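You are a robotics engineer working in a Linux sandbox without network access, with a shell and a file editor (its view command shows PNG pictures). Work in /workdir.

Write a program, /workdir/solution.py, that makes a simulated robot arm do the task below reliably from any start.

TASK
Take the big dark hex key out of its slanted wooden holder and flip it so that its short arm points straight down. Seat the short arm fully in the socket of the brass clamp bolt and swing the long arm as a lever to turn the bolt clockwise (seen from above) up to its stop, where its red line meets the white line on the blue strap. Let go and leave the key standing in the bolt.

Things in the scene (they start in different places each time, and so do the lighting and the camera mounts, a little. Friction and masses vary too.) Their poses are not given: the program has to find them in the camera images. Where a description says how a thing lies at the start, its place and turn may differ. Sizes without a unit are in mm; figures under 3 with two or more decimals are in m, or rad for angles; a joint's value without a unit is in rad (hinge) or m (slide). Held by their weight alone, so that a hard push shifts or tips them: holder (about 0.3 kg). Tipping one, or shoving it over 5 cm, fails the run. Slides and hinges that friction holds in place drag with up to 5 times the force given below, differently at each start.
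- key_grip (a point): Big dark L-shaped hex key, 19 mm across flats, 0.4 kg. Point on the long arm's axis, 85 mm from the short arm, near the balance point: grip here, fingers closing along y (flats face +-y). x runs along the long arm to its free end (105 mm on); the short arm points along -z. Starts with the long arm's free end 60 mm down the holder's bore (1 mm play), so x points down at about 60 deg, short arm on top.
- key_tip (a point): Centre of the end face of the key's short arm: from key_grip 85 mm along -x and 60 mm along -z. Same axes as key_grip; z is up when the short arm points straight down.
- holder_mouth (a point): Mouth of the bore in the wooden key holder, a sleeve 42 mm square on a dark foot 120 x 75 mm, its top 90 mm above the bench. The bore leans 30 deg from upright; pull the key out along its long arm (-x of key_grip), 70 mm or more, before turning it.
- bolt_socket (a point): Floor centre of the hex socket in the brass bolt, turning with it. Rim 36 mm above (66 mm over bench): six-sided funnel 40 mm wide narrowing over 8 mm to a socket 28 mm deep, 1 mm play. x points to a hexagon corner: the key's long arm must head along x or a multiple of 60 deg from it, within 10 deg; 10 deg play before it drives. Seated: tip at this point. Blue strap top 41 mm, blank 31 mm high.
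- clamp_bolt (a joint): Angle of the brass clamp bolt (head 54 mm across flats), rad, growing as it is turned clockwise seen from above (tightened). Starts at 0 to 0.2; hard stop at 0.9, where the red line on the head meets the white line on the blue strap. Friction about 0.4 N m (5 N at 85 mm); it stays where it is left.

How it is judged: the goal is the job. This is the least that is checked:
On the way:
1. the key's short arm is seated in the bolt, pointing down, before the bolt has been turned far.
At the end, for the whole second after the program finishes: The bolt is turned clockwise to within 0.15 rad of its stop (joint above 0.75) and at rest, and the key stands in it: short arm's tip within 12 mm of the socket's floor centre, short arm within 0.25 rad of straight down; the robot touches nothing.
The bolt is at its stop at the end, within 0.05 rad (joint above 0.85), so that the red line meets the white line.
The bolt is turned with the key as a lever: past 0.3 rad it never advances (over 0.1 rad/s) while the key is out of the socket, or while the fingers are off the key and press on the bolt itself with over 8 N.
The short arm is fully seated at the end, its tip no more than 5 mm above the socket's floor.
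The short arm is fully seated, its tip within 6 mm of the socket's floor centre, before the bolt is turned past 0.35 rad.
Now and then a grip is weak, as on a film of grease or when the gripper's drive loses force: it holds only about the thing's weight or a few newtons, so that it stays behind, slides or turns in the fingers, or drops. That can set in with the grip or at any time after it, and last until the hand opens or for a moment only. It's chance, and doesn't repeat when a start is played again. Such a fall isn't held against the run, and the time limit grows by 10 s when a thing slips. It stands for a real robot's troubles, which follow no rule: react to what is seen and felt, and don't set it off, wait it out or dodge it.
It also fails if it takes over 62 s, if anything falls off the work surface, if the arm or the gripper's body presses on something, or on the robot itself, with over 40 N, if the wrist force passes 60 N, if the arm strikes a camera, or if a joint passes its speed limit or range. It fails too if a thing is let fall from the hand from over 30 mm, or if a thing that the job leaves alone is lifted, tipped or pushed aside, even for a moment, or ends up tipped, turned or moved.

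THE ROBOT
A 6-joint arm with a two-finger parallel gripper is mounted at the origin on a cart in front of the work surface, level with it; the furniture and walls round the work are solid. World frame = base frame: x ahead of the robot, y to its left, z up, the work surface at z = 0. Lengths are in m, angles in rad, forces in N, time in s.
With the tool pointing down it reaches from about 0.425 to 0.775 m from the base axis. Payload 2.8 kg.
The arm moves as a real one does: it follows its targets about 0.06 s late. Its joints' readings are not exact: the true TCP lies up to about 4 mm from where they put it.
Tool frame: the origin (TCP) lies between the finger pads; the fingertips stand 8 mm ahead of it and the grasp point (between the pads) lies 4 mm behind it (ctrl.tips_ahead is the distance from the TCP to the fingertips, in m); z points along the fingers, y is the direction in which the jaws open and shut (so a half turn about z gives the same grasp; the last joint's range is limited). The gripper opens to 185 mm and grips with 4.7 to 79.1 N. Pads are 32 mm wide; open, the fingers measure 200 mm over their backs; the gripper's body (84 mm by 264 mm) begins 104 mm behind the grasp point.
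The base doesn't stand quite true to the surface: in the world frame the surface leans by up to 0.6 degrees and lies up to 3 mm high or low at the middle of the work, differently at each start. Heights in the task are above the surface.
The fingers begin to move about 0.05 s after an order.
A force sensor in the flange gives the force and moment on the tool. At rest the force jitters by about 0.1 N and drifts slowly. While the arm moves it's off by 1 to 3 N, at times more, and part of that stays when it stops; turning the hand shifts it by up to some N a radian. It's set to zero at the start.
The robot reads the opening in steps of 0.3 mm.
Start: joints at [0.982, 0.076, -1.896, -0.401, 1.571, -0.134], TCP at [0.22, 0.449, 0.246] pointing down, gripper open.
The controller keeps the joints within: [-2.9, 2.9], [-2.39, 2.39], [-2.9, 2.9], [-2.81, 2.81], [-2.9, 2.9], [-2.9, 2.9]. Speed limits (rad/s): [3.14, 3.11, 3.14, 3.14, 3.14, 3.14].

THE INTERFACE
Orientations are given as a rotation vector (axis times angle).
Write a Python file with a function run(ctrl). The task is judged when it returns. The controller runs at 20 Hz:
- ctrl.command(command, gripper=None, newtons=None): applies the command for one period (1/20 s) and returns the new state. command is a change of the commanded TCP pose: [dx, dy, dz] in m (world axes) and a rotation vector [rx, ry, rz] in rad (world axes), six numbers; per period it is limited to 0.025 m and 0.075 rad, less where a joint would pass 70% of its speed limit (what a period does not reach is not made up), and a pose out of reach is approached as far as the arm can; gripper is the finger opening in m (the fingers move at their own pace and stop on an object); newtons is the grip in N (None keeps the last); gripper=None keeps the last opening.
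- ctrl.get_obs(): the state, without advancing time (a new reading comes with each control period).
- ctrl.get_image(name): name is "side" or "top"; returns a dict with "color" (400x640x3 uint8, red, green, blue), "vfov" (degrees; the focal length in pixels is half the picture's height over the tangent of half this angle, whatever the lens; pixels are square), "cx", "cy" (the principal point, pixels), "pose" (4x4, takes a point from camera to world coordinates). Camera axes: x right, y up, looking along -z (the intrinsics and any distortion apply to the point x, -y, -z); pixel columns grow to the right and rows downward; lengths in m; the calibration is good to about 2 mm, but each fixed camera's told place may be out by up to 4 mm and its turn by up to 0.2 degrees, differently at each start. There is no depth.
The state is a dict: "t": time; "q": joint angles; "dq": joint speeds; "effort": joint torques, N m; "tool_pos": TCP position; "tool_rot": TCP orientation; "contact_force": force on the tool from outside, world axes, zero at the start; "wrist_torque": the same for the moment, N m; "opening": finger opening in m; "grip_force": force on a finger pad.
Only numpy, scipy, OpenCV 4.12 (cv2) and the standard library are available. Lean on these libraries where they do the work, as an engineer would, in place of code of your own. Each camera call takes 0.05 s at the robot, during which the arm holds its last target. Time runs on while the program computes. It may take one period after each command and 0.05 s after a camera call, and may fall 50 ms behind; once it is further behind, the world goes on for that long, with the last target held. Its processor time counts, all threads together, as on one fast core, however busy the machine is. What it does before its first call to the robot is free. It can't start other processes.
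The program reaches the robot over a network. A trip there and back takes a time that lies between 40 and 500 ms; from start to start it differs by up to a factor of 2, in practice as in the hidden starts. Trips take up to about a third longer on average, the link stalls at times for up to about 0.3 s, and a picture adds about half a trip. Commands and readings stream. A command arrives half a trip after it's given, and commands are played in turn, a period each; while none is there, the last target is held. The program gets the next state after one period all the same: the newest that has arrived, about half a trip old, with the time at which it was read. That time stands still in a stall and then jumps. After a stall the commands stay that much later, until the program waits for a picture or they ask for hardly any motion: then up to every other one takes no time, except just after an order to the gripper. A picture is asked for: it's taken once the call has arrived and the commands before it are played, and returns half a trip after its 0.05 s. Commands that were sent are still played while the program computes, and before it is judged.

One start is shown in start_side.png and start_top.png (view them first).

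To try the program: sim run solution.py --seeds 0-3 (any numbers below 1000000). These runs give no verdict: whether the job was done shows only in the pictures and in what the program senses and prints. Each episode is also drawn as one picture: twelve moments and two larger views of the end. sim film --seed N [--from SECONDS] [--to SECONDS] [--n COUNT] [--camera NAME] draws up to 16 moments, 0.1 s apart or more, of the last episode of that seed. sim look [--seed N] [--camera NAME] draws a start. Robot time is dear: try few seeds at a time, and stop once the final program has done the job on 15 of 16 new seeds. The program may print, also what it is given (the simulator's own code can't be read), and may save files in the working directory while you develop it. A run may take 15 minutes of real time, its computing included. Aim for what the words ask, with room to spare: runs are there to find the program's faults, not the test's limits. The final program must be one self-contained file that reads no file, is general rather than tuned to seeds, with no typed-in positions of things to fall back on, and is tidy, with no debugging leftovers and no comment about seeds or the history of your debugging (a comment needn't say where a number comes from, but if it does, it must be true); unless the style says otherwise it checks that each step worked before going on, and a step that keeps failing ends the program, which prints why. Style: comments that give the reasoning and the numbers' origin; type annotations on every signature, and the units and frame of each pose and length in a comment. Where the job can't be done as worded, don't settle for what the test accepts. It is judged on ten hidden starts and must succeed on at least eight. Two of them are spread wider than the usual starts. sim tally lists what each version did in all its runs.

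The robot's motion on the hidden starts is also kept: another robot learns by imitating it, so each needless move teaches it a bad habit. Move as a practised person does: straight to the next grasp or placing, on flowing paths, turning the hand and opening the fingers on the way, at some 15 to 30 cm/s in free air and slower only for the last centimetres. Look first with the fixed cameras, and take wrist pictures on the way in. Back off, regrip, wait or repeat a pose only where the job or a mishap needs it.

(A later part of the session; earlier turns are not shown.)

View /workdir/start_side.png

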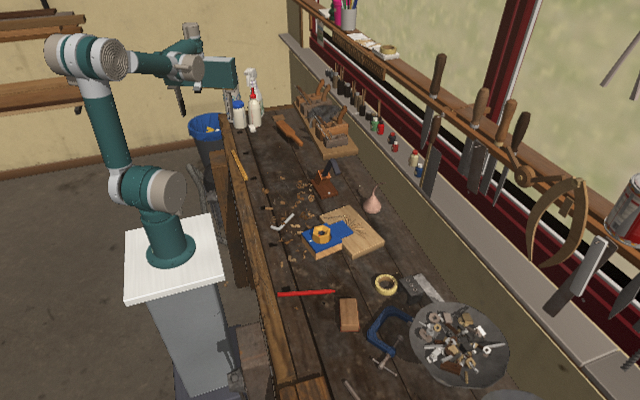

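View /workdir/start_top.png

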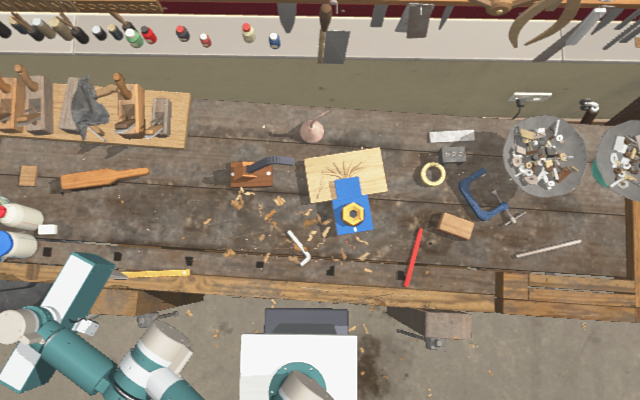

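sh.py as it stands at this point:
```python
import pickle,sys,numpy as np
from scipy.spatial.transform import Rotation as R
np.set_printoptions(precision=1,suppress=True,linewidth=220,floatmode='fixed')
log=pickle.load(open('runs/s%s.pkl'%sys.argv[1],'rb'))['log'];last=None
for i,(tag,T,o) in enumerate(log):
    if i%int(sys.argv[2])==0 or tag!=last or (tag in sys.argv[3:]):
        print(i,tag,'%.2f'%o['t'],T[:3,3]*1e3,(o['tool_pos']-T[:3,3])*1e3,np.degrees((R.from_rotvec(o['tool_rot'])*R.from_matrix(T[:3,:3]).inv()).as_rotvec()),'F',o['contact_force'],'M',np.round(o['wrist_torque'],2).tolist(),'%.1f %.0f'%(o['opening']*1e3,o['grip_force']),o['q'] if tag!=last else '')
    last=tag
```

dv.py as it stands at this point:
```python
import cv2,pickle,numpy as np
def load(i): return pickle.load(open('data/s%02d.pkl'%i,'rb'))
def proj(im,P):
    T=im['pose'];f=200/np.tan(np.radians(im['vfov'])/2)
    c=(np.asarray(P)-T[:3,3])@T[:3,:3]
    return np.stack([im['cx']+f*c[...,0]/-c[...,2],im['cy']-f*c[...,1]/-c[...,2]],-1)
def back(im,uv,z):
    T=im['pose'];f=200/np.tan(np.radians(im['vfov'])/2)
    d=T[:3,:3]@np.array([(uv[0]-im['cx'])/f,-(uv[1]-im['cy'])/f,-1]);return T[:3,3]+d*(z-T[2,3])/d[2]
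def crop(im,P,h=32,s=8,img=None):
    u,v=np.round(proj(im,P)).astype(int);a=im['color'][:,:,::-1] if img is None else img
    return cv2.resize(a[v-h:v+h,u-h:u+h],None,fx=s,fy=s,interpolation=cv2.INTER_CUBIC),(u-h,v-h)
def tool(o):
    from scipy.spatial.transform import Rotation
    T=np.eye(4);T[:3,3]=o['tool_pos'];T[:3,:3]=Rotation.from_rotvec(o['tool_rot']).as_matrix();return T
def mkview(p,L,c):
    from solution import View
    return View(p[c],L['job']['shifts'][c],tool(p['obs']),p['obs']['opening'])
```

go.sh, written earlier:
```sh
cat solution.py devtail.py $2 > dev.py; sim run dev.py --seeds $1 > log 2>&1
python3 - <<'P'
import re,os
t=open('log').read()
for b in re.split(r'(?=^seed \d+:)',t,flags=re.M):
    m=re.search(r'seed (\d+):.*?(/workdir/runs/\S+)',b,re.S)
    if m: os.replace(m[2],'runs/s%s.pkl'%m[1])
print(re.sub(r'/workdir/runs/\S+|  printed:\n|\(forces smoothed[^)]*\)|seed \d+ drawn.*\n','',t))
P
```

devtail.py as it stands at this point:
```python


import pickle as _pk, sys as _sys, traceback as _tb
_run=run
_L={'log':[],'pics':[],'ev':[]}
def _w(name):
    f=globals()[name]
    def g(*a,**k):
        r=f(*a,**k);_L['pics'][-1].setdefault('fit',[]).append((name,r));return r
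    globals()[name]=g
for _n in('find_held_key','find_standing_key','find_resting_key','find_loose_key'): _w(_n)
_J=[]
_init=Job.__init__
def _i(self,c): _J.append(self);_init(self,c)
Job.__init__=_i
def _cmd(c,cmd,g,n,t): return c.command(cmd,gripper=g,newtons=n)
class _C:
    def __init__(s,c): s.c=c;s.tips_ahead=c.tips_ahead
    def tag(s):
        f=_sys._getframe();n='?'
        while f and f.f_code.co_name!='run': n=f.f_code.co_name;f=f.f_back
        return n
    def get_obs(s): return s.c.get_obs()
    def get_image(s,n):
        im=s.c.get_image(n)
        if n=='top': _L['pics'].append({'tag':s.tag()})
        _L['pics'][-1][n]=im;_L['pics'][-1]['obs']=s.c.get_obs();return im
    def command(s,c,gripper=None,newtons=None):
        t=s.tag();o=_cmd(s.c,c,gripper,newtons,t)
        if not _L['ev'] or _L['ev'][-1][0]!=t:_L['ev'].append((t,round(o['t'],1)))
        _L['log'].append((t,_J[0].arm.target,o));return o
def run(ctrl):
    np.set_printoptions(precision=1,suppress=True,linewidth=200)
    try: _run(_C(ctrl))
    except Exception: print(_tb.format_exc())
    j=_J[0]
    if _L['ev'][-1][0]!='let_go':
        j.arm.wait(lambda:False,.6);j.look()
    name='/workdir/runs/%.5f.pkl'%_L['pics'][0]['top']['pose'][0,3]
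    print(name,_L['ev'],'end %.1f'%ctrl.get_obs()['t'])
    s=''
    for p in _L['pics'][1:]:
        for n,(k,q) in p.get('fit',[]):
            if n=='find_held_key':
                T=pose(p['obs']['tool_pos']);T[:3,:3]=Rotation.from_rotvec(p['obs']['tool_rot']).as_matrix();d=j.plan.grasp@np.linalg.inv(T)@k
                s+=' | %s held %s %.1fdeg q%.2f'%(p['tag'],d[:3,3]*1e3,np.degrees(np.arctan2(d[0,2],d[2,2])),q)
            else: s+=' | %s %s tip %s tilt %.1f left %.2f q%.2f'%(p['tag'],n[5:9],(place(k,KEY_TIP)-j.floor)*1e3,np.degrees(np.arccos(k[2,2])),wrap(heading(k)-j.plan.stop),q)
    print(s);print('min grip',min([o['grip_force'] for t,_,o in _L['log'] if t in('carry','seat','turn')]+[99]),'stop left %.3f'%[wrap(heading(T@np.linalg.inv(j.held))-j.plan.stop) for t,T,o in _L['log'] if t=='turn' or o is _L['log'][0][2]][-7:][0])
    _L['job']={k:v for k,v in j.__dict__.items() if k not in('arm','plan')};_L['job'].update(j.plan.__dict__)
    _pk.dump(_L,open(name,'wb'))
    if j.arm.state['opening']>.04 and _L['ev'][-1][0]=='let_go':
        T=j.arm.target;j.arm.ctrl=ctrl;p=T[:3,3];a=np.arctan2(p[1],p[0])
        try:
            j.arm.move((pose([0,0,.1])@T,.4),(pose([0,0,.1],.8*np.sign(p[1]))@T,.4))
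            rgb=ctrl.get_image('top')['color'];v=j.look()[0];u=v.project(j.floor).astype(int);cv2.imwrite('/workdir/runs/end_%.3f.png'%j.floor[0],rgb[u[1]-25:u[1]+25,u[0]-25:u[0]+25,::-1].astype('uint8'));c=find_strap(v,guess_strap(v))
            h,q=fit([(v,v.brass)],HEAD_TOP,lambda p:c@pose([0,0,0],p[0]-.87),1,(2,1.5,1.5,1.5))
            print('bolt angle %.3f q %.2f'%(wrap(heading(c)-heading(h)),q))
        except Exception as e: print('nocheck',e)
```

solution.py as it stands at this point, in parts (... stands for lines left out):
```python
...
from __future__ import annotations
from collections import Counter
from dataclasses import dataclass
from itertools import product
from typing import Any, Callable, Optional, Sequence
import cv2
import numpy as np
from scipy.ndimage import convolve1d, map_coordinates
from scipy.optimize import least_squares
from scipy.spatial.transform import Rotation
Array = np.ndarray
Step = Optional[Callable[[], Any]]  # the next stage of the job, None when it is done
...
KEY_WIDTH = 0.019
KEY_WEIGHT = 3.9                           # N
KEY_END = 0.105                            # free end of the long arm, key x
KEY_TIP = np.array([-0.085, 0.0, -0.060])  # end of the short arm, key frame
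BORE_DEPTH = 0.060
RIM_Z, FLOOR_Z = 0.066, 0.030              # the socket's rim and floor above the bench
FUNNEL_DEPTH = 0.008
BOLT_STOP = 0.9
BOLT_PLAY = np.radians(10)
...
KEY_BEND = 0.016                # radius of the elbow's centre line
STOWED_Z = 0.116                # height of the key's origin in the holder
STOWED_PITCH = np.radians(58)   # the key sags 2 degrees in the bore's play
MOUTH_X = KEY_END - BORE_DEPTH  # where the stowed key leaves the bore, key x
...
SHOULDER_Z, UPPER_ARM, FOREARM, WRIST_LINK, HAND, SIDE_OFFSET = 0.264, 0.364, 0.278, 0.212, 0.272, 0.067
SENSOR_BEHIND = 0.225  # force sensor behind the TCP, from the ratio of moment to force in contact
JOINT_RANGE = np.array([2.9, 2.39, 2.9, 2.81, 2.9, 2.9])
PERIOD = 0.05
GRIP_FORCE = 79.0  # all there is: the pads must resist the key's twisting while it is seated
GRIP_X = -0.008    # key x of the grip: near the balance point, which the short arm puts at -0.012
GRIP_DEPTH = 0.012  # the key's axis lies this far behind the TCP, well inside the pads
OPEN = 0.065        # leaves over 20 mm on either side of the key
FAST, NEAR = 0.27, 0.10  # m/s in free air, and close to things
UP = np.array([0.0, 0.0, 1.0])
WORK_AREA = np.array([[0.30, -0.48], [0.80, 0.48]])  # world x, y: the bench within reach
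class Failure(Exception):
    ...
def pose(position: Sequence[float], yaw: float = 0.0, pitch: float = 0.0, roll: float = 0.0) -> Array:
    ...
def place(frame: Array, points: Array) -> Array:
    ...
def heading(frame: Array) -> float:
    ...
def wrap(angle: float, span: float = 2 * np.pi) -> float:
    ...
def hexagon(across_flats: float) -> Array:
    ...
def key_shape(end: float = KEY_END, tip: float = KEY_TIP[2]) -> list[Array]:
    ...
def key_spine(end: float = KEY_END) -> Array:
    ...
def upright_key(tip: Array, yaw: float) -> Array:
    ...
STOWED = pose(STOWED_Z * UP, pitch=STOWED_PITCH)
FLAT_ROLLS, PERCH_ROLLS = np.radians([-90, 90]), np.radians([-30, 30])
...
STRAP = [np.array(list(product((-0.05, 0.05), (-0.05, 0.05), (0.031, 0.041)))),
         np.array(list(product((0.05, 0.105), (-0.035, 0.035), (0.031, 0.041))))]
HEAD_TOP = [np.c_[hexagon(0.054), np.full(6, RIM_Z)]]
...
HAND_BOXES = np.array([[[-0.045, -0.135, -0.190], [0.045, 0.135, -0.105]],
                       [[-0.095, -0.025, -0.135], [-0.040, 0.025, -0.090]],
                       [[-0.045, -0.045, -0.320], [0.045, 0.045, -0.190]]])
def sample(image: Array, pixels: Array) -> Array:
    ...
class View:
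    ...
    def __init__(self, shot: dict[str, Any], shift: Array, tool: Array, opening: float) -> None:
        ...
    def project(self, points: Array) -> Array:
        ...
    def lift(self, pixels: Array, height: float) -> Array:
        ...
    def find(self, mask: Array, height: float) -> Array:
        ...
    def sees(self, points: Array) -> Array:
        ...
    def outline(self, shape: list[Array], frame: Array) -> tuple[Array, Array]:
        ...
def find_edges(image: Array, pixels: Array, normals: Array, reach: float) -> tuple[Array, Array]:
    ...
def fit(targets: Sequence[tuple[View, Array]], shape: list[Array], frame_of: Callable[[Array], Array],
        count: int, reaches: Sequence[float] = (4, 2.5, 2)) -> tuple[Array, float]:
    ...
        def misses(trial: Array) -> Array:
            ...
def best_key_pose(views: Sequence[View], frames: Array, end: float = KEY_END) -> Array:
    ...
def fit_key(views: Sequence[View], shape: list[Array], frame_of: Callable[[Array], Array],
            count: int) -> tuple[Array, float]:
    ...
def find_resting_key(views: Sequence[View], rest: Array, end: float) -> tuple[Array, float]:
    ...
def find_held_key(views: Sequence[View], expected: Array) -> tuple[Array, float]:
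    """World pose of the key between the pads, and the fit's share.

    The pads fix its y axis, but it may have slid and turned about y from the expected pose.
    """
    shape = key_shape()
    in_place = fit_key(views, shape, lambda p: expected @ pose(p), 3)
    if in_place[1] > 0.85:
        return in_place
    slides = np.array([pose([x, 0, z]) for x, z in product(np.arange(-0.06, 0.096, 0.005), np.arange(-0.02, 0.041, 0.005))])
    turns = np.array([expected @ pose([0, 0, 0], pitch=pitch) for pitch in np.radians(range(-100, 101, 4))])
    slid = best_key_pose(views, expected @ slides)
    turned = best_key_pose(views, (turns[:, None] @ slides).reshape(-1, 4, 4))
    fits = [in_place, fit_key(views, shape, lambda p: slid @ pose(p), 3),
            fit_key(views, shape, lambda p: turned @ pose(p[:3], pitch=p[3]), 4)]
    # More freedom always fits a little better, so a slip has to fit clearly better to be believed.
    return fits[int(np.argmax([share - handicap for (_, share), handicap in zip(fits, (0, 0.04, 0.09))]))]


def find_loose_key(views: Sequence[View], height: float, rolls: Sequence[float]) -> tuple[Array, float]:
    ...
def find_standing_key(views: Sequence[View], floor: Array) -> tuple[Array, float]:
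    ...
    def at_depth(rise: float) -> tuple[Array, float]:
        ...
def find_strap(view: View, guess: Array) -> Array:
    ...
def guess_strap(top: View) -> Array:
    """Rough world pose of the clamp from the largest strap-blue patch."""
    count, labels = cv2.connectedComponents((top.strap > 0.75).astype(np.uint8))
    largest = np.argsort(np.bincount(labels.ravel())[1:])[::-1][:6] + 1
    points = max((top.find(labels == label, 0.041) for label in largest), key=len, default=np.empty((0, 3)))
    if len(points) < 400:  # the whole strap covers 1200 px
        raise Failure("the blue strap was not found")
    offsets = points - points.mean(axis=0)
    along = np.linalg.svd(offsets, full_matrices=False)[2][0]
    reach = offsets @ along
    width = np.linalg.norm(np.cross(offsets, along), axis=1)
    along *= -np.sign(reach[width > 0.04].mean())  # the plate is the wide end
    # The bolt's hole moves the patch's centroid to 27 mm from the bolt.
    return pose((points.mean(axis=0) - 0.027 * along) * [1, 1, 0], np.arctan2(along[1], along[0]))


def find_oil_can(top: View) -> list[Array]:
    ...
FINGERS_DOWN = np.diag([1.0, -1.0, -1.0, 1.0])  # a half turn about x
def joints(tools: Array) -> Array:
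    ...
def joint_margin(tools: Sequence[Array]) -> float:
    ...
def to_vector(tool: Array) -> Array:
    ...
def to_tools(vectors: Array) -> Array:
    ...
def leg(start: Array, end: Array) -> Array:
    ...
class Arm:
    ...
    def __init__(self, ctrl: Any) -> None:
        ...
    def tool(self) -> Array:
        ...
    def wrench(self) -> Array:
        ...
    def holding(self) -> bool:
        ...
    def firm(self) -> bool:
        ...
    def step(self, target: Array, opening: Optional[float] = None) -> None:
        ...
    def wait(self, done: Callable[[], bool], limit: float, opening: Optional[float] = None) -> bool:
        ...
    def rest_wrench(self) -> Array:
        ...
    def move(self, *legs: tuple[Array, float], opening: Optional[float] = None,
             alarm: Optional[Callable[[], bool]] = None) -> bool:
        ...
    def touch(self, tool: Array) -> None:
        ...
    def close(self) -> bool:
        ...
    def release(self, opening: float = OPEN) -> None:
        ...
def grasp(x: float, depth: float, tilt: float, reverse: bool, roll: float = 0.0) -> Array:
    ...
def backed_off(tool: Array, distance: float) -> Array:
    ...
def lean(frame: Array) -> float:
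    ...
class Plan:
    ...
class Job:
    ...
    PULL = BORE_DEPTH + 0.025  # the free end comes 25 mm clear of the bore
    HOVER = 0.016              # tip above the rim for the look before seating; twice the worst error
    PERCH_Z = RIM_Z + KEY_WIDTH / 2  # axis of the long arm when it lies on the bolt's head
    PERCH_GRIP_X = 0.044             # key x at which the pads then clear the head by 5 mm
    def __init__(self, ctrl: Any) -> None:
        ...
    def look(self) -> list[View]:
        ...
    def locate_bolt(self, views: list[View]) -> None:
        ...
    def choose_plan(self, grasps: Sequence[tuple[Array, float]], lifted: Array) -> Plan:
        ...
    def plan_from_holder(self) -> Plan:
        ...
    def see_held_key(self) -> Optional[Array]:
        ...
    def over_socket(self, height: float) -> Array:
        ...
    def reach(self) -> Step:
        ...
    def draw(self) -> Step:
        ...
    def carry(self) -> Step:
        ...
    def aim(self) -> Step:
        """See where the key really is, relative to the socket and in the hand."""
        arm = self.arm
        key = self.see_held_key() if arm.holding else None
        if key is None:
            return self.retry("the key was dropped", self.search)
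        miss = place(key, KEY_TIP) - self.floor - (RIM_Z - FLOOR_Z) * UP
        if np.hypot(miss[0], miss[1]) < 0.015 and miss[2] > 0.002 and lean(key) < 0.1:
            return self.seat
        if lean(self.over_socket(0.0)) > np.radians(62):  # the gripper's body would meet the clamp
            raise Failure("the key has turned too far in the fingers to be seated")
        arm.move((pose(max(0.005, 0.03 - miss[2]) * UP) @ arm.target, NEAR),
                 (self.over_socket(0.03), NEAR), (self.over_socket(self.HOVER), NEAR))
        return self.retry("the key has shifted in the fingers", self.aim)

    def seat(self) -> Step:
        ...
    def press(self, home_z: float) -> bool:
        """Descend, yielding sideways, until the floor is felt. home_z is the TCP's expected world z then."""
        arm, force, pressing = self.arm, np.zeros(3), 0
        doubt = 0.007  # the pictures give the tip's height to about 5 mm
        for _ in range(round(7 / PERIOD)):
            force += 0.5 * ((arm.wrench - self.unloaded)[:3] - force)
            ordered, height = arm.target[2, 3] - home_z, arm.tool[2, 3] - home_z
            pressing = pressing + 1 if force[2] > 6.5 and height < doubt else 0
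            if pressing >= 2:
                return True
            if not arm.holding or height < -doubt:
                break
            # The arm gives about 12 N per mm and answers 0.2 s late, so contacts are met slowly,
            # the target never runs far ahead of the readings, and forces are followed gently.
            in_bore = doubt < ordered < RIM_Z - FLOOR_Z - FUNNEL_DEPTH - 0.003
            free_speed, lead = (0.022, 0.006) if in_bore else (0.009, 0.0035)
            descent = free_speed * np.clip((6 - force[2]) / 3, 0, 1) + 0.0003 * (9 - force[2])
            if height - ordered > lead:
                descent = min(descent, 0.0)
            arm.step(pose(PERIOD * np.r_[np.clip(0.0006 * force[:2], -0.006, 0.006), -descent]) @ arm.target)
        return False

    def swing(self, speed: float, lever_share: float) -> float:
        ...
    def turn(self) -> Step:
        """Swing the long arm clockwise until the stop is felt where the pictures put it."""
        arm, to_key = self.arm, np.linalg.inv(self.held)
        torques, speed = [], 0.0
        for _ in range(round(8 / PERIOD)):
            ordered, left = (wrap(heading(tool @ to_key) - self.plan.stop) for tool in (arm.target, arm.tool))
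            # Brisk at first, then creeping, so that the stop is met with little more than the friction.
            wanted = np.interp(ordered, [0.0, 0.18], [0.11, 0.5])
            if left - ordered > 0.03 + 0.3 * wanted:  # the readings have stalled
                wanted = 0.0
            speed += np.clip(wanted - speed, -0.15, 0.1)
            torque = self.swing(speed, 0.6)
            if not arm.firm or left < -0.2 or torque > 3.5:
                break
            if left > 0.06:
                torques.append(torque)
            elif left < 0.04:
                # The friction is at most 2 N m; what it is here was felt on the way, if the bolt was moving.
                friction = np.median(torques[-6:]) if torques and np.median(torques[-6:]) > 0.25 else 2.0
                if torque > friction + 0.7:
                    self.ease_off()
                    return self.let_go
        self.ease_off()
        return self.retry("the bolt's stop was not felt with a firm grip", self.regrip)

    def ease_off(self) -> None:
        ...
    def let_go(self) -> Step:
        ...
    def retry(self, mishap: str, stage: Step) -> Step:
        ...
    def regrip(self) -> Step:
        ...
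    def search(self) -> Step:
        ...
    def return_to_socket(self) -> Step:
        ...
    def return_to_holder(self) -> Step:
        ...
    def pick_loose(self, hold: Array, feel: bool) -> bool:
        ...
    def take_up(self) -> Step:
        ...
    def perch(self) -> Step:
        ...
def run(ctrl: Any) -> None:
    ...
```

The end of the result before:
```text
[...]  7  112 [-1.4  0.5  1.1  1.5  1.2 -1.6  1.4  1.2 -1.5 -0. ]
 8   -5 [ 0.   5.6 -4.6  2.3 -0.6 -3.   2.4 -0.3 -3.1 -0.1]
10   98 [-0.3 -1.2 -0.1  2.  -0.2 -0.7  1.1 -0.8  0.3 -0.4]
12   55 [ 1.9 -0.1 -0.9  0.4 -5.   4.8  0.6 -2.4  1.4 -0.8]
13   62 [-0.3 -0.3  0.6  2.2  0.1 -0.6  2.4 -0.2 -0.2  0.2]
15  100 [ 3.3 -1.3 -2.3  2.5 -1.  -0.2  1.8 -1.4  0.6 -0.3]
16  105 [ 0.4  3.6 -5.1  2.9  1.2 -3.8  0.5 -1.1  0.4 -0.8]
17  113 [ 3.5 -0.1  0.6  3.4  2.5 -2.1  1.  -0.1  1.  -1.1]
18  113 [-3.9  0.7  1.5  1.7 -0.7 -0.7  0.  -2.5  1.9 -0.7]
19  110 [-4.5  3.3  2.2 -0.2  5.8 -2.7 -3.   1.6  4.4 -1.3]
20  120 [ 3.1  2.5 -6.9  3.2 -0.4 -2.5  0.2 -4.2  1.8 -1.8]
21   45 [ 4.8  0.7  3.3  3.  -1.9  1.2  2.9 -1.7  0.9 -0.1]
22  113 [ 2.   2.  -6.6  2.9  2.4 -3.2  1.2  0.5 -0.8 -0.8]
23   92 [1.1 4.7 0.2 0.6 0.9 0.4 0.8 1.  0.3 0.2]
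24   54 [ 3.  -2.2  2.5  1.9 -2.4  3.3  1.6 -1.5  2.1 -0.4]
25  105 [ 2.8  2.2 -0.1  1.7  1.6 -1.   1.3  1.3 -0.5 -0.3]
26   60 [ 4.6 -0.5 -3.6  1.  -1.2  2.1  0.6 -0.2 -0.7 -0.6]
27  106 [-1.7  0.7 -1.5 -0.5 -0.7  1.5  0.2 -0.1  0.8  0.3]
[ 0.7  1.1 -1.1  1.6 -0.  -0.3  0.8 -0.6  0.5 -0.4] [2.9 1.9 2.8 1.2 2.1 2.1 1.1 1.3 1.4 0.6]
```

```bash
cd /workdir; python3 - <<'E'
s=open('solution.py').read()
def rep(a,b):
    global s
    assert s.count(a)==1,(a,s.count(a));s=s.replace(a,b)
rep('''    in_place = fit_key(views, shape, lambda p: expected @ pose(p), 3)
''','''
    def shifted(guess: Array) -> tuple[Array, float]:
        """The best fit that keeps the guess's orientation."""
        # A free yaw, dropped afterwards, absorbs the cameras' 1 to 2 mm of disagreement across
        # the long arm, which would otherwise slide the tip along the side camera's line of sight.
        key, share = fit_key(views, shape, lambda p: guess @ pose(p[:3], p[3]), 4)
        return pose(place(key, KEY_TIP) - place(guess, KEY_TIP)) @ guess, share

    in_place = shifted(expected)
''')
rep('''[in_place, fit_key(views, shape, lambda p: slid @ pose(p), 3),
            fit_key(''','''[in_place, shifted(slid), fit_key(''')
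rep('''            if not arm.firm or left < -0.2 or torque > 3.5:
                break
''','''            if not arm.firm or left < -0.2:
                break
''')
rep('''                    return self.let_go
''','''                    return self.let_go
            if torque > 3.5:  # far more than the friction, yet not at the stop
                break
''')
rep("np.interp(ordered, [0.0, 0.18], [0.11, 0.5])","np.interp(ordered, [0.0, 0.18], [0.09, 0.5])")
rep("if torque > friction + 0.7:","if torque > friction + 0.6:")
rep("along *= -np.sign(reach[width > 0.04].mean())  # the plate is the wide end","along *= -np.copysign(1, reach[width > 0.04].sum())  # the plate is the wide end")
open('solution.py','w').write(s)
s=open('devtail.py').read()
s=s[:s.index("    if j.arm.state['opening']>.04")]
open('devtail.py','w').write(s)
E
cat > inj.py <<'E'

_S={'n':0,'on':False,'done':False,'k':0}
def _cmd(c,cmd,g,n,t):
    mode,stage,tick=_MODE
    if t==stage:_S['n']+=1
    if _S['on'] and g is not None and g>.03:_S['on']=False
    if not _S['done'] and _S['n']==tick:
        _S['done']=_S['on']=True;_S['k']=0
    if _S['on']:
        _S['k']+=1
        if mode=='weak': g,n=0.,4.7
        if mode=='loose': g=.0205
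        if mode=='drop': g=.035 if _S['k']<8 else 0.;_S['on']=_S['k']<8
        if mode=='blip': g=.0195 if _S['k']<2 else 0.;_S['on']=_S['k']<2
    o=c.command(cmd,gripper=g,newtons=n)
    if mode=='loose' and _S['on']: o=dict(o,opening=.0187,grip_force=79.)
    return o
_oi=Job.__init__
def _i2(self,c):
    _oi(self,c)
E
cat > inj.sh <<'E'
(cat inj.py; echo "_MODE=$2") > inj_.py; bash go.sh $1 inj_.py | grep -v "^1 run\|^$"; ls -t pics | head -1
E
bash inj.sh 30 "('loose','draw',12)"; bash inj.sh 31 "('weak','turn',25)"; bash inj.sh 32 "('weak','carry',15)";  bash inj.sh 33 "('drop','carry',20)"; bash inj.sh 34 "('blip','carry',20)"
```

```text
seed 30: ran (20.35 s, 0.68 s of it while the program computed)
  peaks : {'wrist_N': 14.92, 'joint_speed': 0.35}
    At 6.4 s the key stayed behind in the holder.
    Done: the bolt is at its stop and the key stands in it.
     [('reach', 0.5), ('draw', 2.9), ('carry', 8.3), ('seat', 10.1), ('turn', 14.4), ('let_go', 17.6)] end 19.0
     | draw held [84.1  0.5  6.5] -7.2deg q0.69 | draw held [-0.5  0.4 -2.8] 0.0deg q0.77 | aim held [-2.4 -3.   4.6] -0.0deg q0.97 | let_go stan tip [ 0.  0. -0.] tilt 4.2 left 0.17 q0.93
    min grip 78.91482353210449 stop left -0.043
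film_57_30.png
seed 31: ran (20.74 s, 0.36 s of it while the program computed)
  peaks : {'wrist_N': 23.1, 'joint_speed': 0.3}
    At 13.9 s the bolt's stop was not felt with a firm grip.
    Done: the bolt is at its stop and the key stands in it.
     [('reach', 0.5), ('draw', 4.2), ('carry', 5.9), ('seat', 8.7), ('turn', 12.2), ('regrip', 13.9), ('turn', 16.4), ('let_go', 18.1)] end 19.4
     | draw held [-1.1  2.  -1.7] 0.0deg q0.94 | aim held [ 1.7 -0.5  0.5] 0.0deg q0.93 | regrip stan tip [0. 0. 0.] tilt 0.6 left 0.50 q0.97 | let_go stan tip [ 0. -0. -0.] tilt 4.2 left 0.16 q0.92
    min grip 4.668602384626865 stop left 0.010
film_58_31.png
seed 32: ran (16.12 s, 0.37 s of it while the program computed)
  peaks : {'wrist_N': 6.77, 'joint_speed': 0.39}
    At 13.6 s the key did not enter the socket.
    Stopped: the key has turned too far in the fingers to be seated.
     [('reach', 0.5), ('draw', 3.6), ('carry', 5.3), ('seat', 8.1), ('wait', 13.9)] end 14.8
     | draw held [-0.  -2.1 -1. ] 0.0deg q0.94 | aim held [ 1.4 -5.2 -3.1] -0.0deg q0.96 | seat held [  8.4  -8.1 -12.9] 30.1deg q0.99 | aim held [  7.   -7.4 -11.3] 30.1deg q0.99
    min grip 4.596848711371422 stop left 0.128
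film_59_32.png
seed 33: ran (12.67 s, 0.76 s of it while the program computed)
  peaks : {'wrist_N': 5.77, 'joint_speed': 0.46}
    At 6.6 s the key was dropped.
    Stopped: the lost key was not found on the bench.
     [('reach', 0.5), ('draw', 2.9), ('carry', 4.8), ('search', 6.6), ('wait', 10.5)] end 11.3
     | draw held [-0.3 -0.4 -0.9] -0.0deg q0.94 | search stan tip [ 0. -0. -0.] tilt 3.4 left 0.43 q0.24 | search rest tip [280.3 616.1 142.4] tilt 58.0 left 0.25 q0.36 | search rest tip [-40.3 153.3  -0.1] tilt 30.0 left -0.80 q0.15 | search rest tip [ 285.9 -176.4   -8.3] tilt 30.0 left -1.75 q0.26 | search loos tip [ 280.9 -175.8   -7.1] tilt 27.8 left -1.69 q0.27 | search rest tip [ 24.9 183.9 -25.9] tilt 90.0 left 0.72 q0.30 | search rest tip [-42.5 241.9 -25.4] tilt 90.0 left -0.72 q0.33 | search loos tip [-42.3 237.1 -14.8] tilt 100.2 left -0.71 q0.46 | search rest tip [-33.9 121.5   7.3] tilt 90.0 left -0.72 q0.17 | search rest tip [ 312.6 -164.7    2.2] tilt 90.0 left -1.53 q0.26 | search loos tip [ 313.1 -166.5    3.2] tilt 82.7 left -1.65 q0.24
    min grip 0.0 stop left 0.255
film_60_33.png
seed 34: ran (15.28 s, 0.32 s of it while the program computed)
  peaks : {'wrist_N': 20.84, 'joint_speed': 0.45}
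    Done: the bolt is at its stop and the key stands in it.
     [('reach', 0.5), ('draw', 2.9), ('carry', 4.7), ('seat', 6.4), ('turn', 9.6), ('let_go', 12.7)] end 14.0
     | draw held [-0.1  1.2 -0.5] 0.0deg q0.95 | aim held [-1.6  3.9  3.5] 0.0deg q0.98 | let_go stan tip [0. 0. 0.] tilt 4.0 left 0.19 q0.91
    min grip 0.25750807486474514 stop left -0.047
film_61_34.png
```

```bash
cd /workdir; python3 sh.py 32 4 | grep seat;  python3 sh.py 31 3 | grep -E "turn|regrip"; python3 - <<'E'
from dv import *
L=pickle.load(open('runs/s33.pkl','rb'));p=L['pics'][-1]
cv2.imwrite('z.png',cv2.hconcat([crop(p[c],L['job']['floor']+[0,.15,0],80,5)[0] for c in('top','side')]))
E
```

View /workdir/z.png

```text
138 seat 8.13 [431.3 272.0 133.0] [1.0 0.0 1.3] [ 0.1 -0.0 -0.0] F [ 1.5 -0.5 -5.6] M [-1.28, -0.38, -0.04] 19.0 5 [ 0.1  0.3 -2.2 -0.8  2.1 -1.8]
140 seat 8.23 [431.2 272.0 132.9] [0.7 0.3 1.4] [ 0.1 -0.0 -0.0] F [ 1.8 -0.8 -5.5] M [-1.27, -0.38, -0.05] 19.0 5 
144 seat 8.31 [429.9 271.1 127.1] [1.9 1.3 7.1] [ 0.1 -0.1 -0.0] F [ 2.0 -1.0 -5.4] M [-1.27, -0.38, -0.04] 19.0 5 
148 seat 8.63 [428.0 269.8 118.6] [ 3.3  2.5 12.1] [ 0.1 -0.2 -0.0] F [ 3.1 -1.1 -4.8] M [-1.2, -0.44, -0.11] 19.0 5 
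152 seat 8.84 [427.8 269.6 117.8] [-1.3  2.0  1.1] [0.1 0.3 0.1] F [ 1.7 -1.2 -6.1] M [-1.33, -0.38, -0.03] 19.0 5 
156 seat 9.04 [427.8 269.6 115.4] [-0.5  1.4  2.6] [0.1 0.1 0.1] F [ 1.8 -0.6 -4.9] M [-1.28, -0.37, -0.04] 19.0 5 
160 seat 9.23 [427.9 269.5 114.2] [0.3 0.8 2.1] [ 0.1 -0.0  0.0] F [ 1.5 -0.4 -4.8] M [-1.29, -0.39, -0.02] 19.0 5 
164 seat 9.44 [427.9 269.5 111.9] [0.4 0.5 2.4] [ 0.1  0.0 -0.0] F [ 1.9 -0.8 -5.5] M [-1.26, -0.39, -0.05] 19.0 5 
168 seat 9.64 [427.9 269.5 109.6] [0.5 0.6 2.4] [ 0.1 -0.0 -0.0] F [ 1.8 -0.0 -4.4] M [-1.15, -0.52, -0.07] 19.0 5 
172 seat 9.83 [427.9 269.5 107.3] [0.6 0.6 2.7] [ 0.2 -0.0 -0.0] F [ 2.7  1.1 -3.1] M [-0.74, -0.52, -0.12] 19.0 5 
176 seat 10.04 [428.0 269.7 103.1] [0.6 0.5 4.2] [ 0.2 -0.1 -0.0] F [ 2.0  2.6 -2.2] M [-0.38, -0.38, -0.12] 19.0 5 
180 seat 10.10 [428.0 270.1  99.7] [0.6 0.1 6.3] [ 0.2 -0.1 -0.0] F [ 2.0  2.8 -2.4] M [-0.44, -0.43, -0.11] 19.0 5 
184 seat 10.44 [428.1 270.4  98.5] [ 0.3 -0.4  2.3] [ 0.1  0.0 -0.0] F [ 2.3 -0.2 -4.3] M [-1.09, -0.39, -0.08] 19.0 5 
188 seat 10.64 [428.1 270.6  93.6] [ 1.2 -0.3  5.5] [ 0.2 -0.1 -0.1] F [ 2.4  0.5 -4.0] M [-0.73, -0.35, -0.08] 19.0 5 
192 seat 10.83 [428.2 270.7  90.0] [ 0.7 -0.6  3.6] [ 0.1  0.0 -0.1] F [ 2.3 -1.0 -4.3] M [-1.12, -0.38, -0.06] 19.0 5 
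196 seat 11.03 [428.3 270.8  88.2] [ 0.1 -0.2  0.7] [ 0.1  0.1 -0.1] F [ 2.1 -0.5 -5.1] M [-1.24, -0.38, -0.04] 19.0 5 
200 seat 11.24 [428.3 270.8  85.9] [0.4 0.2 1.6] [ 0.1 -0.0 -0.0] F [ 2.2 -0.9 -3.7] M [-1.15, -0.34, -0.06] 19.0 5 
204 seat 11.44 [428.4 270.8  83.6] [0.2 0.4 1.5] [ 0.1  0.0 -0.0] F [ 1.9 -0.7 -4.3] M [-1.14, -0.36, -0.03] 19.0 5 
208 seat 11.64 [428.4 270.8  81.4] [0.3 0.4 1.6] [ 0.1  0.0 -0.0] F [ 1.5 -0.1 -4.4] M [-1.17, -0.35, -0.04] 19.0 5 
212 seat 11.84 [428.4 270.8  79.1] [0.3 0.3 1.5] [ 0.1  0.0 -0.0] F [ 1.6 -0.4 -4.5] M [-1.16, -0.36, -0.05] 19.0 5 
216 seat 12.03 [428.5 270.8  76.8] [0.3 0.3 1.7] [ 0.1  0.0 -0.0] F [ 1.6 -0.4 -4.8] M [-1.17, -0.34, -0.05] 19.0 5 
220 seat 12.24 [428.4 270.8  74.5] [0.3 0.3 1.6] [ 0.1  0.0 -0.0] F [ 1.6 -0.6 -4.1] M [-1.16, -0.37, -0.05] 19.0 5 
224 seat 12.95 [428.5 270.8  72.3] [0.1 0.3 0.5] [ 0.1  0.1 -0.0] F [ 1.9 -0.4 -4.8] M [-1.19, -0.39, -0.05] 19.0 5 
228 seat 13.16 [428.5 270.8  75.9] [ 0.1  0.3 -2.8] [ 0.1  0.1 -0.0] F [ 3.5 -0.6 -5.1] M [-1.25, -0.52, -0.13] 19.0 5 
232 seat 13.36 [428.5 270.8  87.2] [-2.7 -0.1 -6.2] [ 0.0  0.4 -0.0] F [ 1.5 -0.8 -6.9] M [-1.32, -0.36, -0.01] 19.0 5 
236 seat 13.56 [428.5 270.8  93.6] [0.4 0.3 0.3] [ 0.1 -0.1 -0.0] F [ 1.6 -0.9 -5.3] M [-1.25, -0.38, -0.04] 19.0 5 
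222 turn 12.23 [409.7 173.7  74.5] [1.0 0.4 3.1] [ 0.2 -0.0 -0.1] F [-10.3   4.0  11.1] M [0.69, 2.01, 0.13] 18.4 79 [ 0.0  0.3 -2.3 -0.9  2.0 -2.0]
225 turn 12.39 [411.4 174.9  74.7] [-0.5 -0.3  2.0] [ 0.3 -0.1  1.6] F [-12.7   5.6  20.0] M [1.17, 2.82, 0.2] 18.4 79 
228 turn 12.53 [416.1 177.3  75.1] [-4.0 -2.2  1.9] [ 0.2 -0.2  4.6] F [-11.6   3.4  13.5] M [0.55, 2.3, 0.25] 18.4 79 
231 turn 12.69 [421.4 179.3  75.4] [-5.2 -2.3  1.7] [ 0.0 -0.2  5.4] F [-7.6 -0.2  8.9] M [-0.46, 1.19, 0.14] 18.4 79 
234 turn 12.83 [427.0 180.7  75.5] [-5.9 -2.0  1.5] [-0.1 -0.2  5.7] F [-6.4 -3.8  7.5] M [-1.33, 0.72, 0.31] 18.4 79 
237 turn 12.98 [432.9 181.3  75.7] [-6.3 -1.3  1.3] [-0.3 -0.3  5.9] F [-5.0 -7.8  7.6] M [-1.96, 0.69, 0.71] 18.4 79 
240 turn 13.14 [439.0 181.3  75.8] [-6.3 -0.4  1.4] [-0.3 -0.3  5.6] F [-5.1 -7.0  6.9] M [-1.94, 0.56, 0.67] 18.4 79 
243 turn 13.29 [445.2 180.9  75.9] [-6.5  0.4  1.4] [-0.2 -0.3  5.6] F [-3.8 -5.8  5.7] M [-1.73, 0.61, 0.67] 18.4 79 
246 turn 13.43 [451.4 180.1  76.0] [-7.0  1.3  1.5] [-0.2 -0.3  5.9] F [-4.9 -4.7  6.0] M [-1.6, 0.77, 0.68] 18.4 79 
249 turn 13.59 [457.5 178.8  76.1] [-7.0  2.3  1.4] [-0.1 -0.2  5.6] F [-6.8 -3.3  1.9] M [-1.15, 1.15, 0.66] 19.0 5 
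252 turn 13.74 [458.7 178.3  76.1] [-3.1  2.3  0.9] [ 0.1 -0.1  2.3] F [-8.1 -4.8  3.3] M [-1.08, 1.48, 0.76] 19.3 5 
255 turn 13.89 [454.9 178.8  76.1] [3.9 1.4 0.2] [ 0.2  0.0 -2.7] F [-7.7  1.6  7.2] M [0.6, 1.3, 0.76] 19.3 5 
256 regrip 13.93 [454.2 178.9  76.2] [4.4 1.3 0.2] [ 0.2 -0.0 -2.9] F [-2.4  1.2  8.6] M [0.64, 0.41, 0.32] 19.3 5 [ 0.0  0.5 -2.5 -1.5  2.0 -1.3]
258 regrip 14.03 [454.2 178.9  76.2] [ 0.5  2.1 -0.6] [ 0.2  0.1 -1.2] F [0.9 5.5 4.4] M [0.83, -0.41, 0.05] 19.6 5 
261 regrip 14.18 [454.2 178.9  76.2] [-1.3  2.0 -0.2] [ 0.2  0.1 -0.0] F [-1.1 -1.0  1.6] M [-0.6, 0.12, -0.01] 23.9 0 
264 regrip 14.82 [454.2 178.9  76.2] [0.2 0.4 0.7] [ 0.1 -0.0 -0.0] F [-0.9 -0.1  0.4] M [-0.61, 0.14, -0.02] 65.1 0 
267 regrip 14.97 [453.3 179.1  76.5] [0.8 0.1 0.2] [ 0.1  0.0 -0.6] F [-1.7 -0.4  0.1] M [-0.61, 0.12, -0.01] 65.1 0 
270 regrip 15.13 [449.5 180.2  78.0] [ 1.6 -1.1 -1.5] [-0.2  0.1 -1.9] F [-0.5 -1.6  0.6] M [-0.64, 0.11, -0.01] 65.1 0 
273 regrip 15.28 [445.7 181.2  79.5] [ 1.8 -0.9 -0.3] [-0.2 -0.0 -1.4] F [-0.6 -1.2  1.0] M [-0.65, 0.08, 0.0] 65.1 0 
276 regrip 15.43 [444.8 181.4  79.8] [ 1.2 -0.4  1.5] [-0.1 -0.2 -0.2] F [-0.9 -1.3  0.3] M [-0.64, 0.05, -0.01] 65.1 0 
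279 regrip 15.58 [444.8 181.4  79.8] [0.7 0.0 1.3] [ 0.0 -0.1 -0.0] F [-1.0 -1.1  0.6] M [-0.64, 0.06, -0.02] 62.9 0 
282 regrip 15.72 [444.8 181.4  79.8] [0.7 0.2 1.4] [ 0.1 -0.1 -0.0] F [-1.4 -1.1  0.3] M [-0.65, 0.06, -0.01] 40.2 0 
285 regrip 15.87 [444.8 181.4  79.8] [0.3 0.5 1.2] [ 0.1 -0.0 -0.0] F [-9.2 -1.0  3.1] M [-0.65, 1.9, 0.3] 18.7 79 
288 regrip 16.02 [444.8 181.5  79.7] [0.3 0.4 1.3] [ 0.2 -0.0 -0.0] F [-7.6 -1.6  4.2] M [-0.47, 1.67, 0.22] 18.7 79 
291 regrip 16.18 [444.8 181.8  79.3] [0.3 0.1 1.8] [ 0.5 -0.0 -0.0] F [-7.2 -0.6  4.8] M [-0.15, 1.51, 0.21] 18.7 79 
294 regrip 16.33 [444.8 181.9  79.1] [0.2 0.1 1.8] [ 0.5  0.0 -0.1] F [-3.9  1.5  5.7] M [0.39, 0.62, 0.09] 18.7 79 
296 turn 16.43 [444.7 182.0  78.8] [ 0.3 -0.0  2.0] [ 0.5  0.0 -0.1] F [-3.6  1.4  6.7] M [0.44, 0.64, 0.09] 18.7 79 [-0.0  0.4 -2.4 -1.3  2.0 -1.6]
297 turn 16.48 [445.1 182.0  78.8] [ 0.0 -0.0  2.0] [0.5 0.0 0.2] F [-5.0  0.9  7.0] M [0.41, 0.94, 0.15] 18.7 79 
300 turn 16.63 [448.6 181.9  78.9] [-0.9 -0.1  2.0] [0.4 0.1 1.3] F [-14.6  -0.4   3.9] M [-0.04, 3.43, 0.68] 18.7 79 
303 turn 16.77 [454.1 181.3  78.9] [-1.9  0.2  1.9] [0.4 0.1 2.2] F [-16.2  -2.2   7.2] M [-0.09, 3.58, 0.99] 18.7 79 
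306 turn 16.92 [459.6 180.1  79.0] [-1.9  0.5  1.8] [0.4 0.0 2.4] F [-16.3  -2.0   8.3] M [-0.05, 3.25, 0.95] 18.7 79 
309 turn 17.08 [465.0 178.5  79.1] [-0.9  0.6  1.9] [ 0.4 -0.0  2.0] F [-12.1  -1.3   4.9] M [0.01, 2.66, 0.9] 18.7 79 
312 turn 17.23 [470.4 176.4  79.2] [-1.0  0.9  2.0] [ 0.4 -0.1  2.2] F [-12.0  -0.6   3.5] M [0.06, 2.3, 0.87] 18.7 79 
315 turn 17.38 [474.3 174.5  79.2] [0.3 0.7 2.0] [ 0.4 -0.1  1.4] F [-10.6  -1.1   6.4] M [0.15, 2.18, 0.84] 18.7 79 
318 turn 17.52 [477.0 173.0  79.3] [0.8 0.7 2.0] [ 0.4 -0.2  1.1] F [-11.1  -0.9   4.7] M [0.23, 2.22, 1.01] 18.7 79 
321 turn 17.68 [478.7 171.8  79.3] [1.2 0.8 2.2] [ 0.4 -0.2  0.8] F [-12.9  -1.4   6.9] M [0.32, 2.31, 1.38] 18.7 79 
324 turn 17.83 [479.9 170.8  79.4] [1.6 0.9 2.3] [ 0.4 -0.2  0.6] F [-12.8  -1.1   7.5] M [0.51, 2.28, 1.74] 18.7 79 
327 turn 17.98 [477.6 171.6  79.5] [ 4.2 -0.2  2.3] [ 0.4 -0.2 -1.1] F [-10.0  -0.4   7.7] M [0.83, 1.42, 1.62] 18.7 79
```

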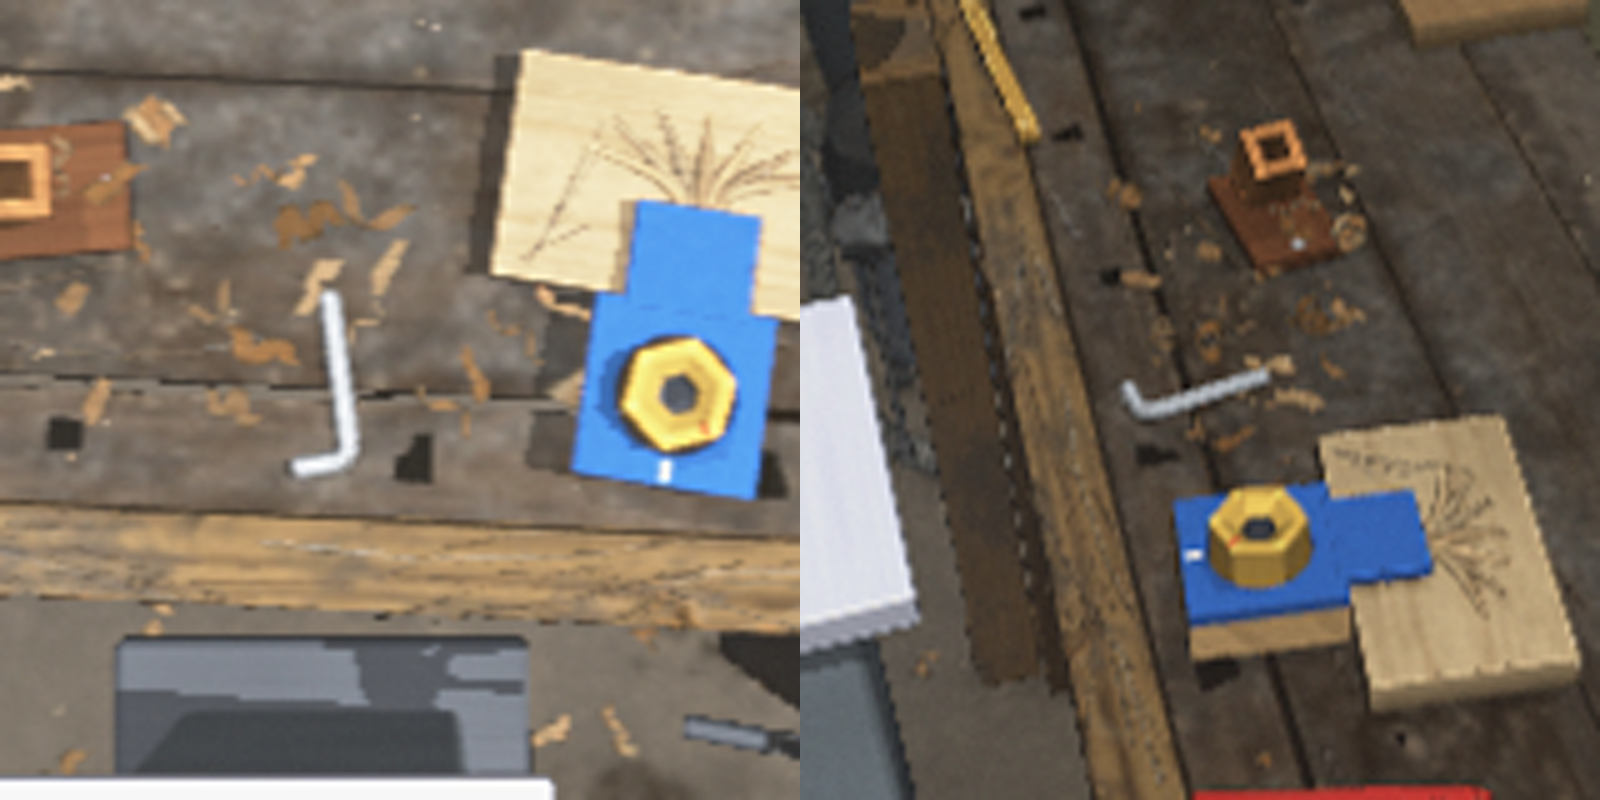

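```bash
cd /workdir; python3 - <<'E'
s=open('solution.py').read()
def rep(a,b):
    global s
    assert s.count(a)==1,(a,s.count(a));s=s.replace(a,b)
rep('''            if height - ordered > lead:
''','''            if not arm.firm:
                # A weak grip lets the key pivot at the least rubbing, so go down only while it
                # touches nothing, and only until it is deep enough to stand for a fresh grip.
                descent = 0.006 * np.clip((1.4 - np.linalg.norm(force)) / 0.6, 0, 1)
                if height < doubt:
                    break
            if height - ordered > lead:
''')
rep("for _ in range(round(7 / PERIOD)):","for _ in range(round(9 / PERIOD)):")
rep("np.radians(62):  # the gripper's body would meet the clamp","np.radians(58):  # the hand would meet the key's elbow")
open('solution.py','w').write(s)
s=open('devtail.py').read()
rep("            else: s+=","            elif q>.5 and n!='find_resting_key': s+=")
open('devtail.py','w').write(s)
E
bash inj.sh 32 "('weak','carry',15)"; bash inj.sh 35 "('weak','carry',15)"; bash inj.sh 36-38 "('drop','carry',14)";  bash inj.sh 39-40 "('drop','seat',2)"
```

```text
seed 32: ran (53.91 s, 1.0 s of it while the program computed)
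  peaks : {'wrist_N': 6.77, 'joint_speed': 0.39}
    At 17.0 s the key did not enter the socket.
    At 18.4 s the key has shifted in the fingers.
    At 26.6 s the key did not enter the socket.
    At 28.0 s the key has shifted in the fingers.
    At 29.3 s the key has shifted in the fingers.
    At 40.5 s the key did not enter the socket.
    Stopped: the key did not enter the socket, four times.
     [('reach', 0.5), ('draw', 3.6), ('carry', 5.4), ('seat', 8.1), ('aim', 17.5), ('seat', 18.7), ('aim', 27.2), ('seat', 29.8), ('wait', 51.7)] end 52.5
     | draw held [ 0.1 -2.2 -1.1] 0.0deg q0.92 | aim held [ 1.  -4.8 -2.6] -0.0deg q0.95 | seat held [-8.3  0.  29.4] 0.0deg q0.94 | aim held [-3.4 -2.3  8.6] 0.0deg q0.84 | aim held [-1.3 -3.9 -0.7] 0.0deg q0.97 | seat held [-10.2  -0.1  32. ] -0.7deg q0.97 | aim held [-4.5 -2.4 11.3] -0.7deg q0.84 | aim held [ 0.4 -5.4 -5.4] -0.7deg q0.94 | aim held [ 0.6 -5.3 -3.6] -0.7deg q0.98 | seat held [-5.4 -2.4  4.7] -0.7deg q0.91 | aim held [-4.9 -4.1  2.8] -0.7deg q0.90 | seat held [-7.1 -2.1  9. ] -0.7deg q0.95
    min grip 4.641890153288841 stop left 0.128
film_62_32.png
seed 35: ran (34.25 s, 0.47 s of it while the program computed)
  peaks : {'wrist_N': 6.82, 'joint_speed': 0.33}
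    At 19.4 s the key did not enter the socket.
    At 20.6 s the key has shifted in the fingers.
    At 31.6 s the key did not enter the socket.
    Stopped: the key has turned too far in the fingers to be seated.
     [('reach', 0.5), ('draw', 4.2), ('carry', 6.1), ('seat', 9.0), ('aim', 19.7), ('seat', 20.9), ('wait', 32.0)] end 32.9
     | draw held [ 0.3  3.4 -1.2] 0.0deg q0.94 | aim held [ 1.6 -0.3  1.4] -0.0deg q0.97 | seat held [-26.8  -4.7  41.5] -0.0deg q1.00 | aim held [-24.7  -4.4  34.2] -0.0deg q1.00 | aim held [-30.   -4.6  43.7] -0.0deg q1.00 | seat held [ 4.2 -1.2 -8.6] 36.5deg q1.00 | aim held [  6.7   0.8 -13. ] 36.5deg q1.00
    min grip 4.6934641152620316 stop left 1.065
film_63_35.png
seed 36: ran (57.34 s, 2.77 s of it while the program computed)
  peaks : {'wrist_N': 21.63, 'joint_speed': 0.54}
    At 6.5 s the key was dropped.
    At 23.3 s the key did not stay on the bolt's head.
    Done: the bolt is at its stop and the key stands in it.
     [('reach', 0.5), ('draw', 3.1), ('carry', 4.9), ('search', 6.5), ('perch', 11.1), ('search', 23.6), ('perch', 27.6), ('take_up', 40.6), ('carry', 44.5), ('seat', 46.1), ('turn', 51.2), ('let_go', 54.6)] end 56.0
     | draw held [50.5  0.6  3.1] 15.0deg q0.86 | search loos tip [ 56.2  40.9 -14.6] tilt 46.8 left 2.43 q0.79 | search loos tip [41.8 51.4 18. ] tilt 86.8 left 2.44 q0.94 | search loos tip [41.8 51.4 18. ] tilt 86.8 left 2.44 q0.94 | perch loos tip [-80.1 -39.9  40. ] tilt 82.0 left 1.16 q0.93 | search loos tip [-80.6 -40.1  43.2] tilt 86.6 left 1.14 q0.93 | search loos tip [-80.2 -44.2  11. ] tilt 95.4 left 1.14 q0.51 | search loos tip [-80.4 -42.9  23.9] tilt 92.8 left 1.13 q0.55 | perch loos tip [-80.3 -18.9 -14.5] tilt 0.9 left 1.13 q0.95 | aim held [ -0.8 -10.7   7.5] 0.1deg q0.74 | let_go stan tip [0. 0. 0.] tilt 1.5 left 0.12 q0.68
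    min grip 0.0 stop left -0.057
seed 37: ran (39.86 s, 1.62 s of it while the program computed)
  peaks : {'wrist_N': 29.34, 'joint_speed': 0.55}
    At 7.0 s the key was dropped.
    Done: the bolt is at its stop and the key stands in it.
     [('reach', 0.5), ('draw', 3.9), ('carry', 5.6), ('search', 7.0), ('perch', 10.4), ('take_up', 24.3), ('carry', 27.9), ('seat', 29.3), ('turn', 34.0), ('let_go', 37.2)] end 38.5
     | draw held [50.9 -1.9  3.4] 15.0deg q0.94 | search loos tip [ -15.3 -339.8  -55.8] tilt 41.5 left 2.77 q0.81 | search loos tip [ -32.  -342.9  -16.1] tilt 93.9 left 2.78 q0.96 | search loos tip [ -32.  -342.9  -16.1] tilt 93.9 left 2.78 q0.96 | perch loos tip [-72.4  -7.9 -13.9] tilt 1.1 left 1.14 q0.95 | aim held [-0.6 -3.1  0.8] -0.0deg q0.64 | let_go stan tip [0. 0. 0.] tilt 6.9 left 0.12 q0.57
    min grip 0.0 stop left -0.047
seed 38: ran (39.27 s, 1.63 s of it while the program computed)
  peaks : {'wrist_N': 16.16, 'joint_speed': 0.54}
    At 5.9 s the key was dropped.
    Done: the bolt is at its stop and the key stands in it.
     [('reach', 0.5), ('draw', 2.8), ('carry', 4.5), ('search', 6.0), ('perch', 10.0), ('take_up', 23.9), ('carry', 27.8), ('seat', 29.3), ('turn', 33.3), ('let_go', 36.6)] end 37.9
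     | draw held [51.7 -6.2  3.1] 15.0deg q0.85 | search loos tip [ 27.1 121.6 -21.2] tilt 88.0 left -3.14 q0.92 | search loos tip [ 27.1 121.6 -21.2] tilt 88.0 left -3.14 q0.92 | perch loos tip [-72.4  -6.8 -16.1] tilt 0.6 left 1.01 q0.92 | aim held [1.7 1.4 1.9] -0.0deg q0.69 | let_go stan tip [0. 0. 0.] tilt 3.7 left 0.14 q0.85
    min grip 0.0 stop left -0.055
3 run
film_66_38.png
seed 39: stopped at 18.73 s: the force at the wrist passed 60 N (18.73 s, 1.05 s of it while the program computed)
  peaks : {'wrist_N': 60.11, 'joint_speed': 0.32}
    At 9.9 s the key was dropped.
seed 40: ran (41.22 s, 1.64 s of it while the program computed)
  peaks : {'wrist_N': 35.36, 'joint_speed': 0.54}
    At 10.0 s the key was dropped.
    Done: the bolt is at its stop and the key stands in it.
     [('reach', 0.5), ('draw', 4.1), ('carry', 5.9), ('seat', 9.0), ('search', 10.1), ('perch', 13.2), ('take_up', 25.3), ('carry', 29.3), ('seat', 30.9), ('turn', 34.5), ('let_go', 38.1)] end 39.9
     | draw held [49.4 -1.9  3.5] 15.0deg q0.89 | aim held [48.9 -6.1  9.5] 15.0deg q0.92 | search loos tip [ 94.8 190.6 -68.7] tilt 18.3 left -1.44 q0.81 | search loos tip [-93.  143.2 -18.4] tilt 92.6 left 1.73 q0.92 | search loos tip [-93.  143.2 -18.4] tilt 92.6 left 1.73 q0.92 | perch loos tip [-73.8  17.6 -14.8] tilt 2.1 left 1.09 q0.89 | aim held [ 0.3  0.6 -0.2] 0.0deg q0.52 | let_go stan tip [ 0.  0. -0.] tilt 5.1 left 0.14 q0.86
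    min grip 0.0 stop left -0.052
2 run
film_68_40.png
```

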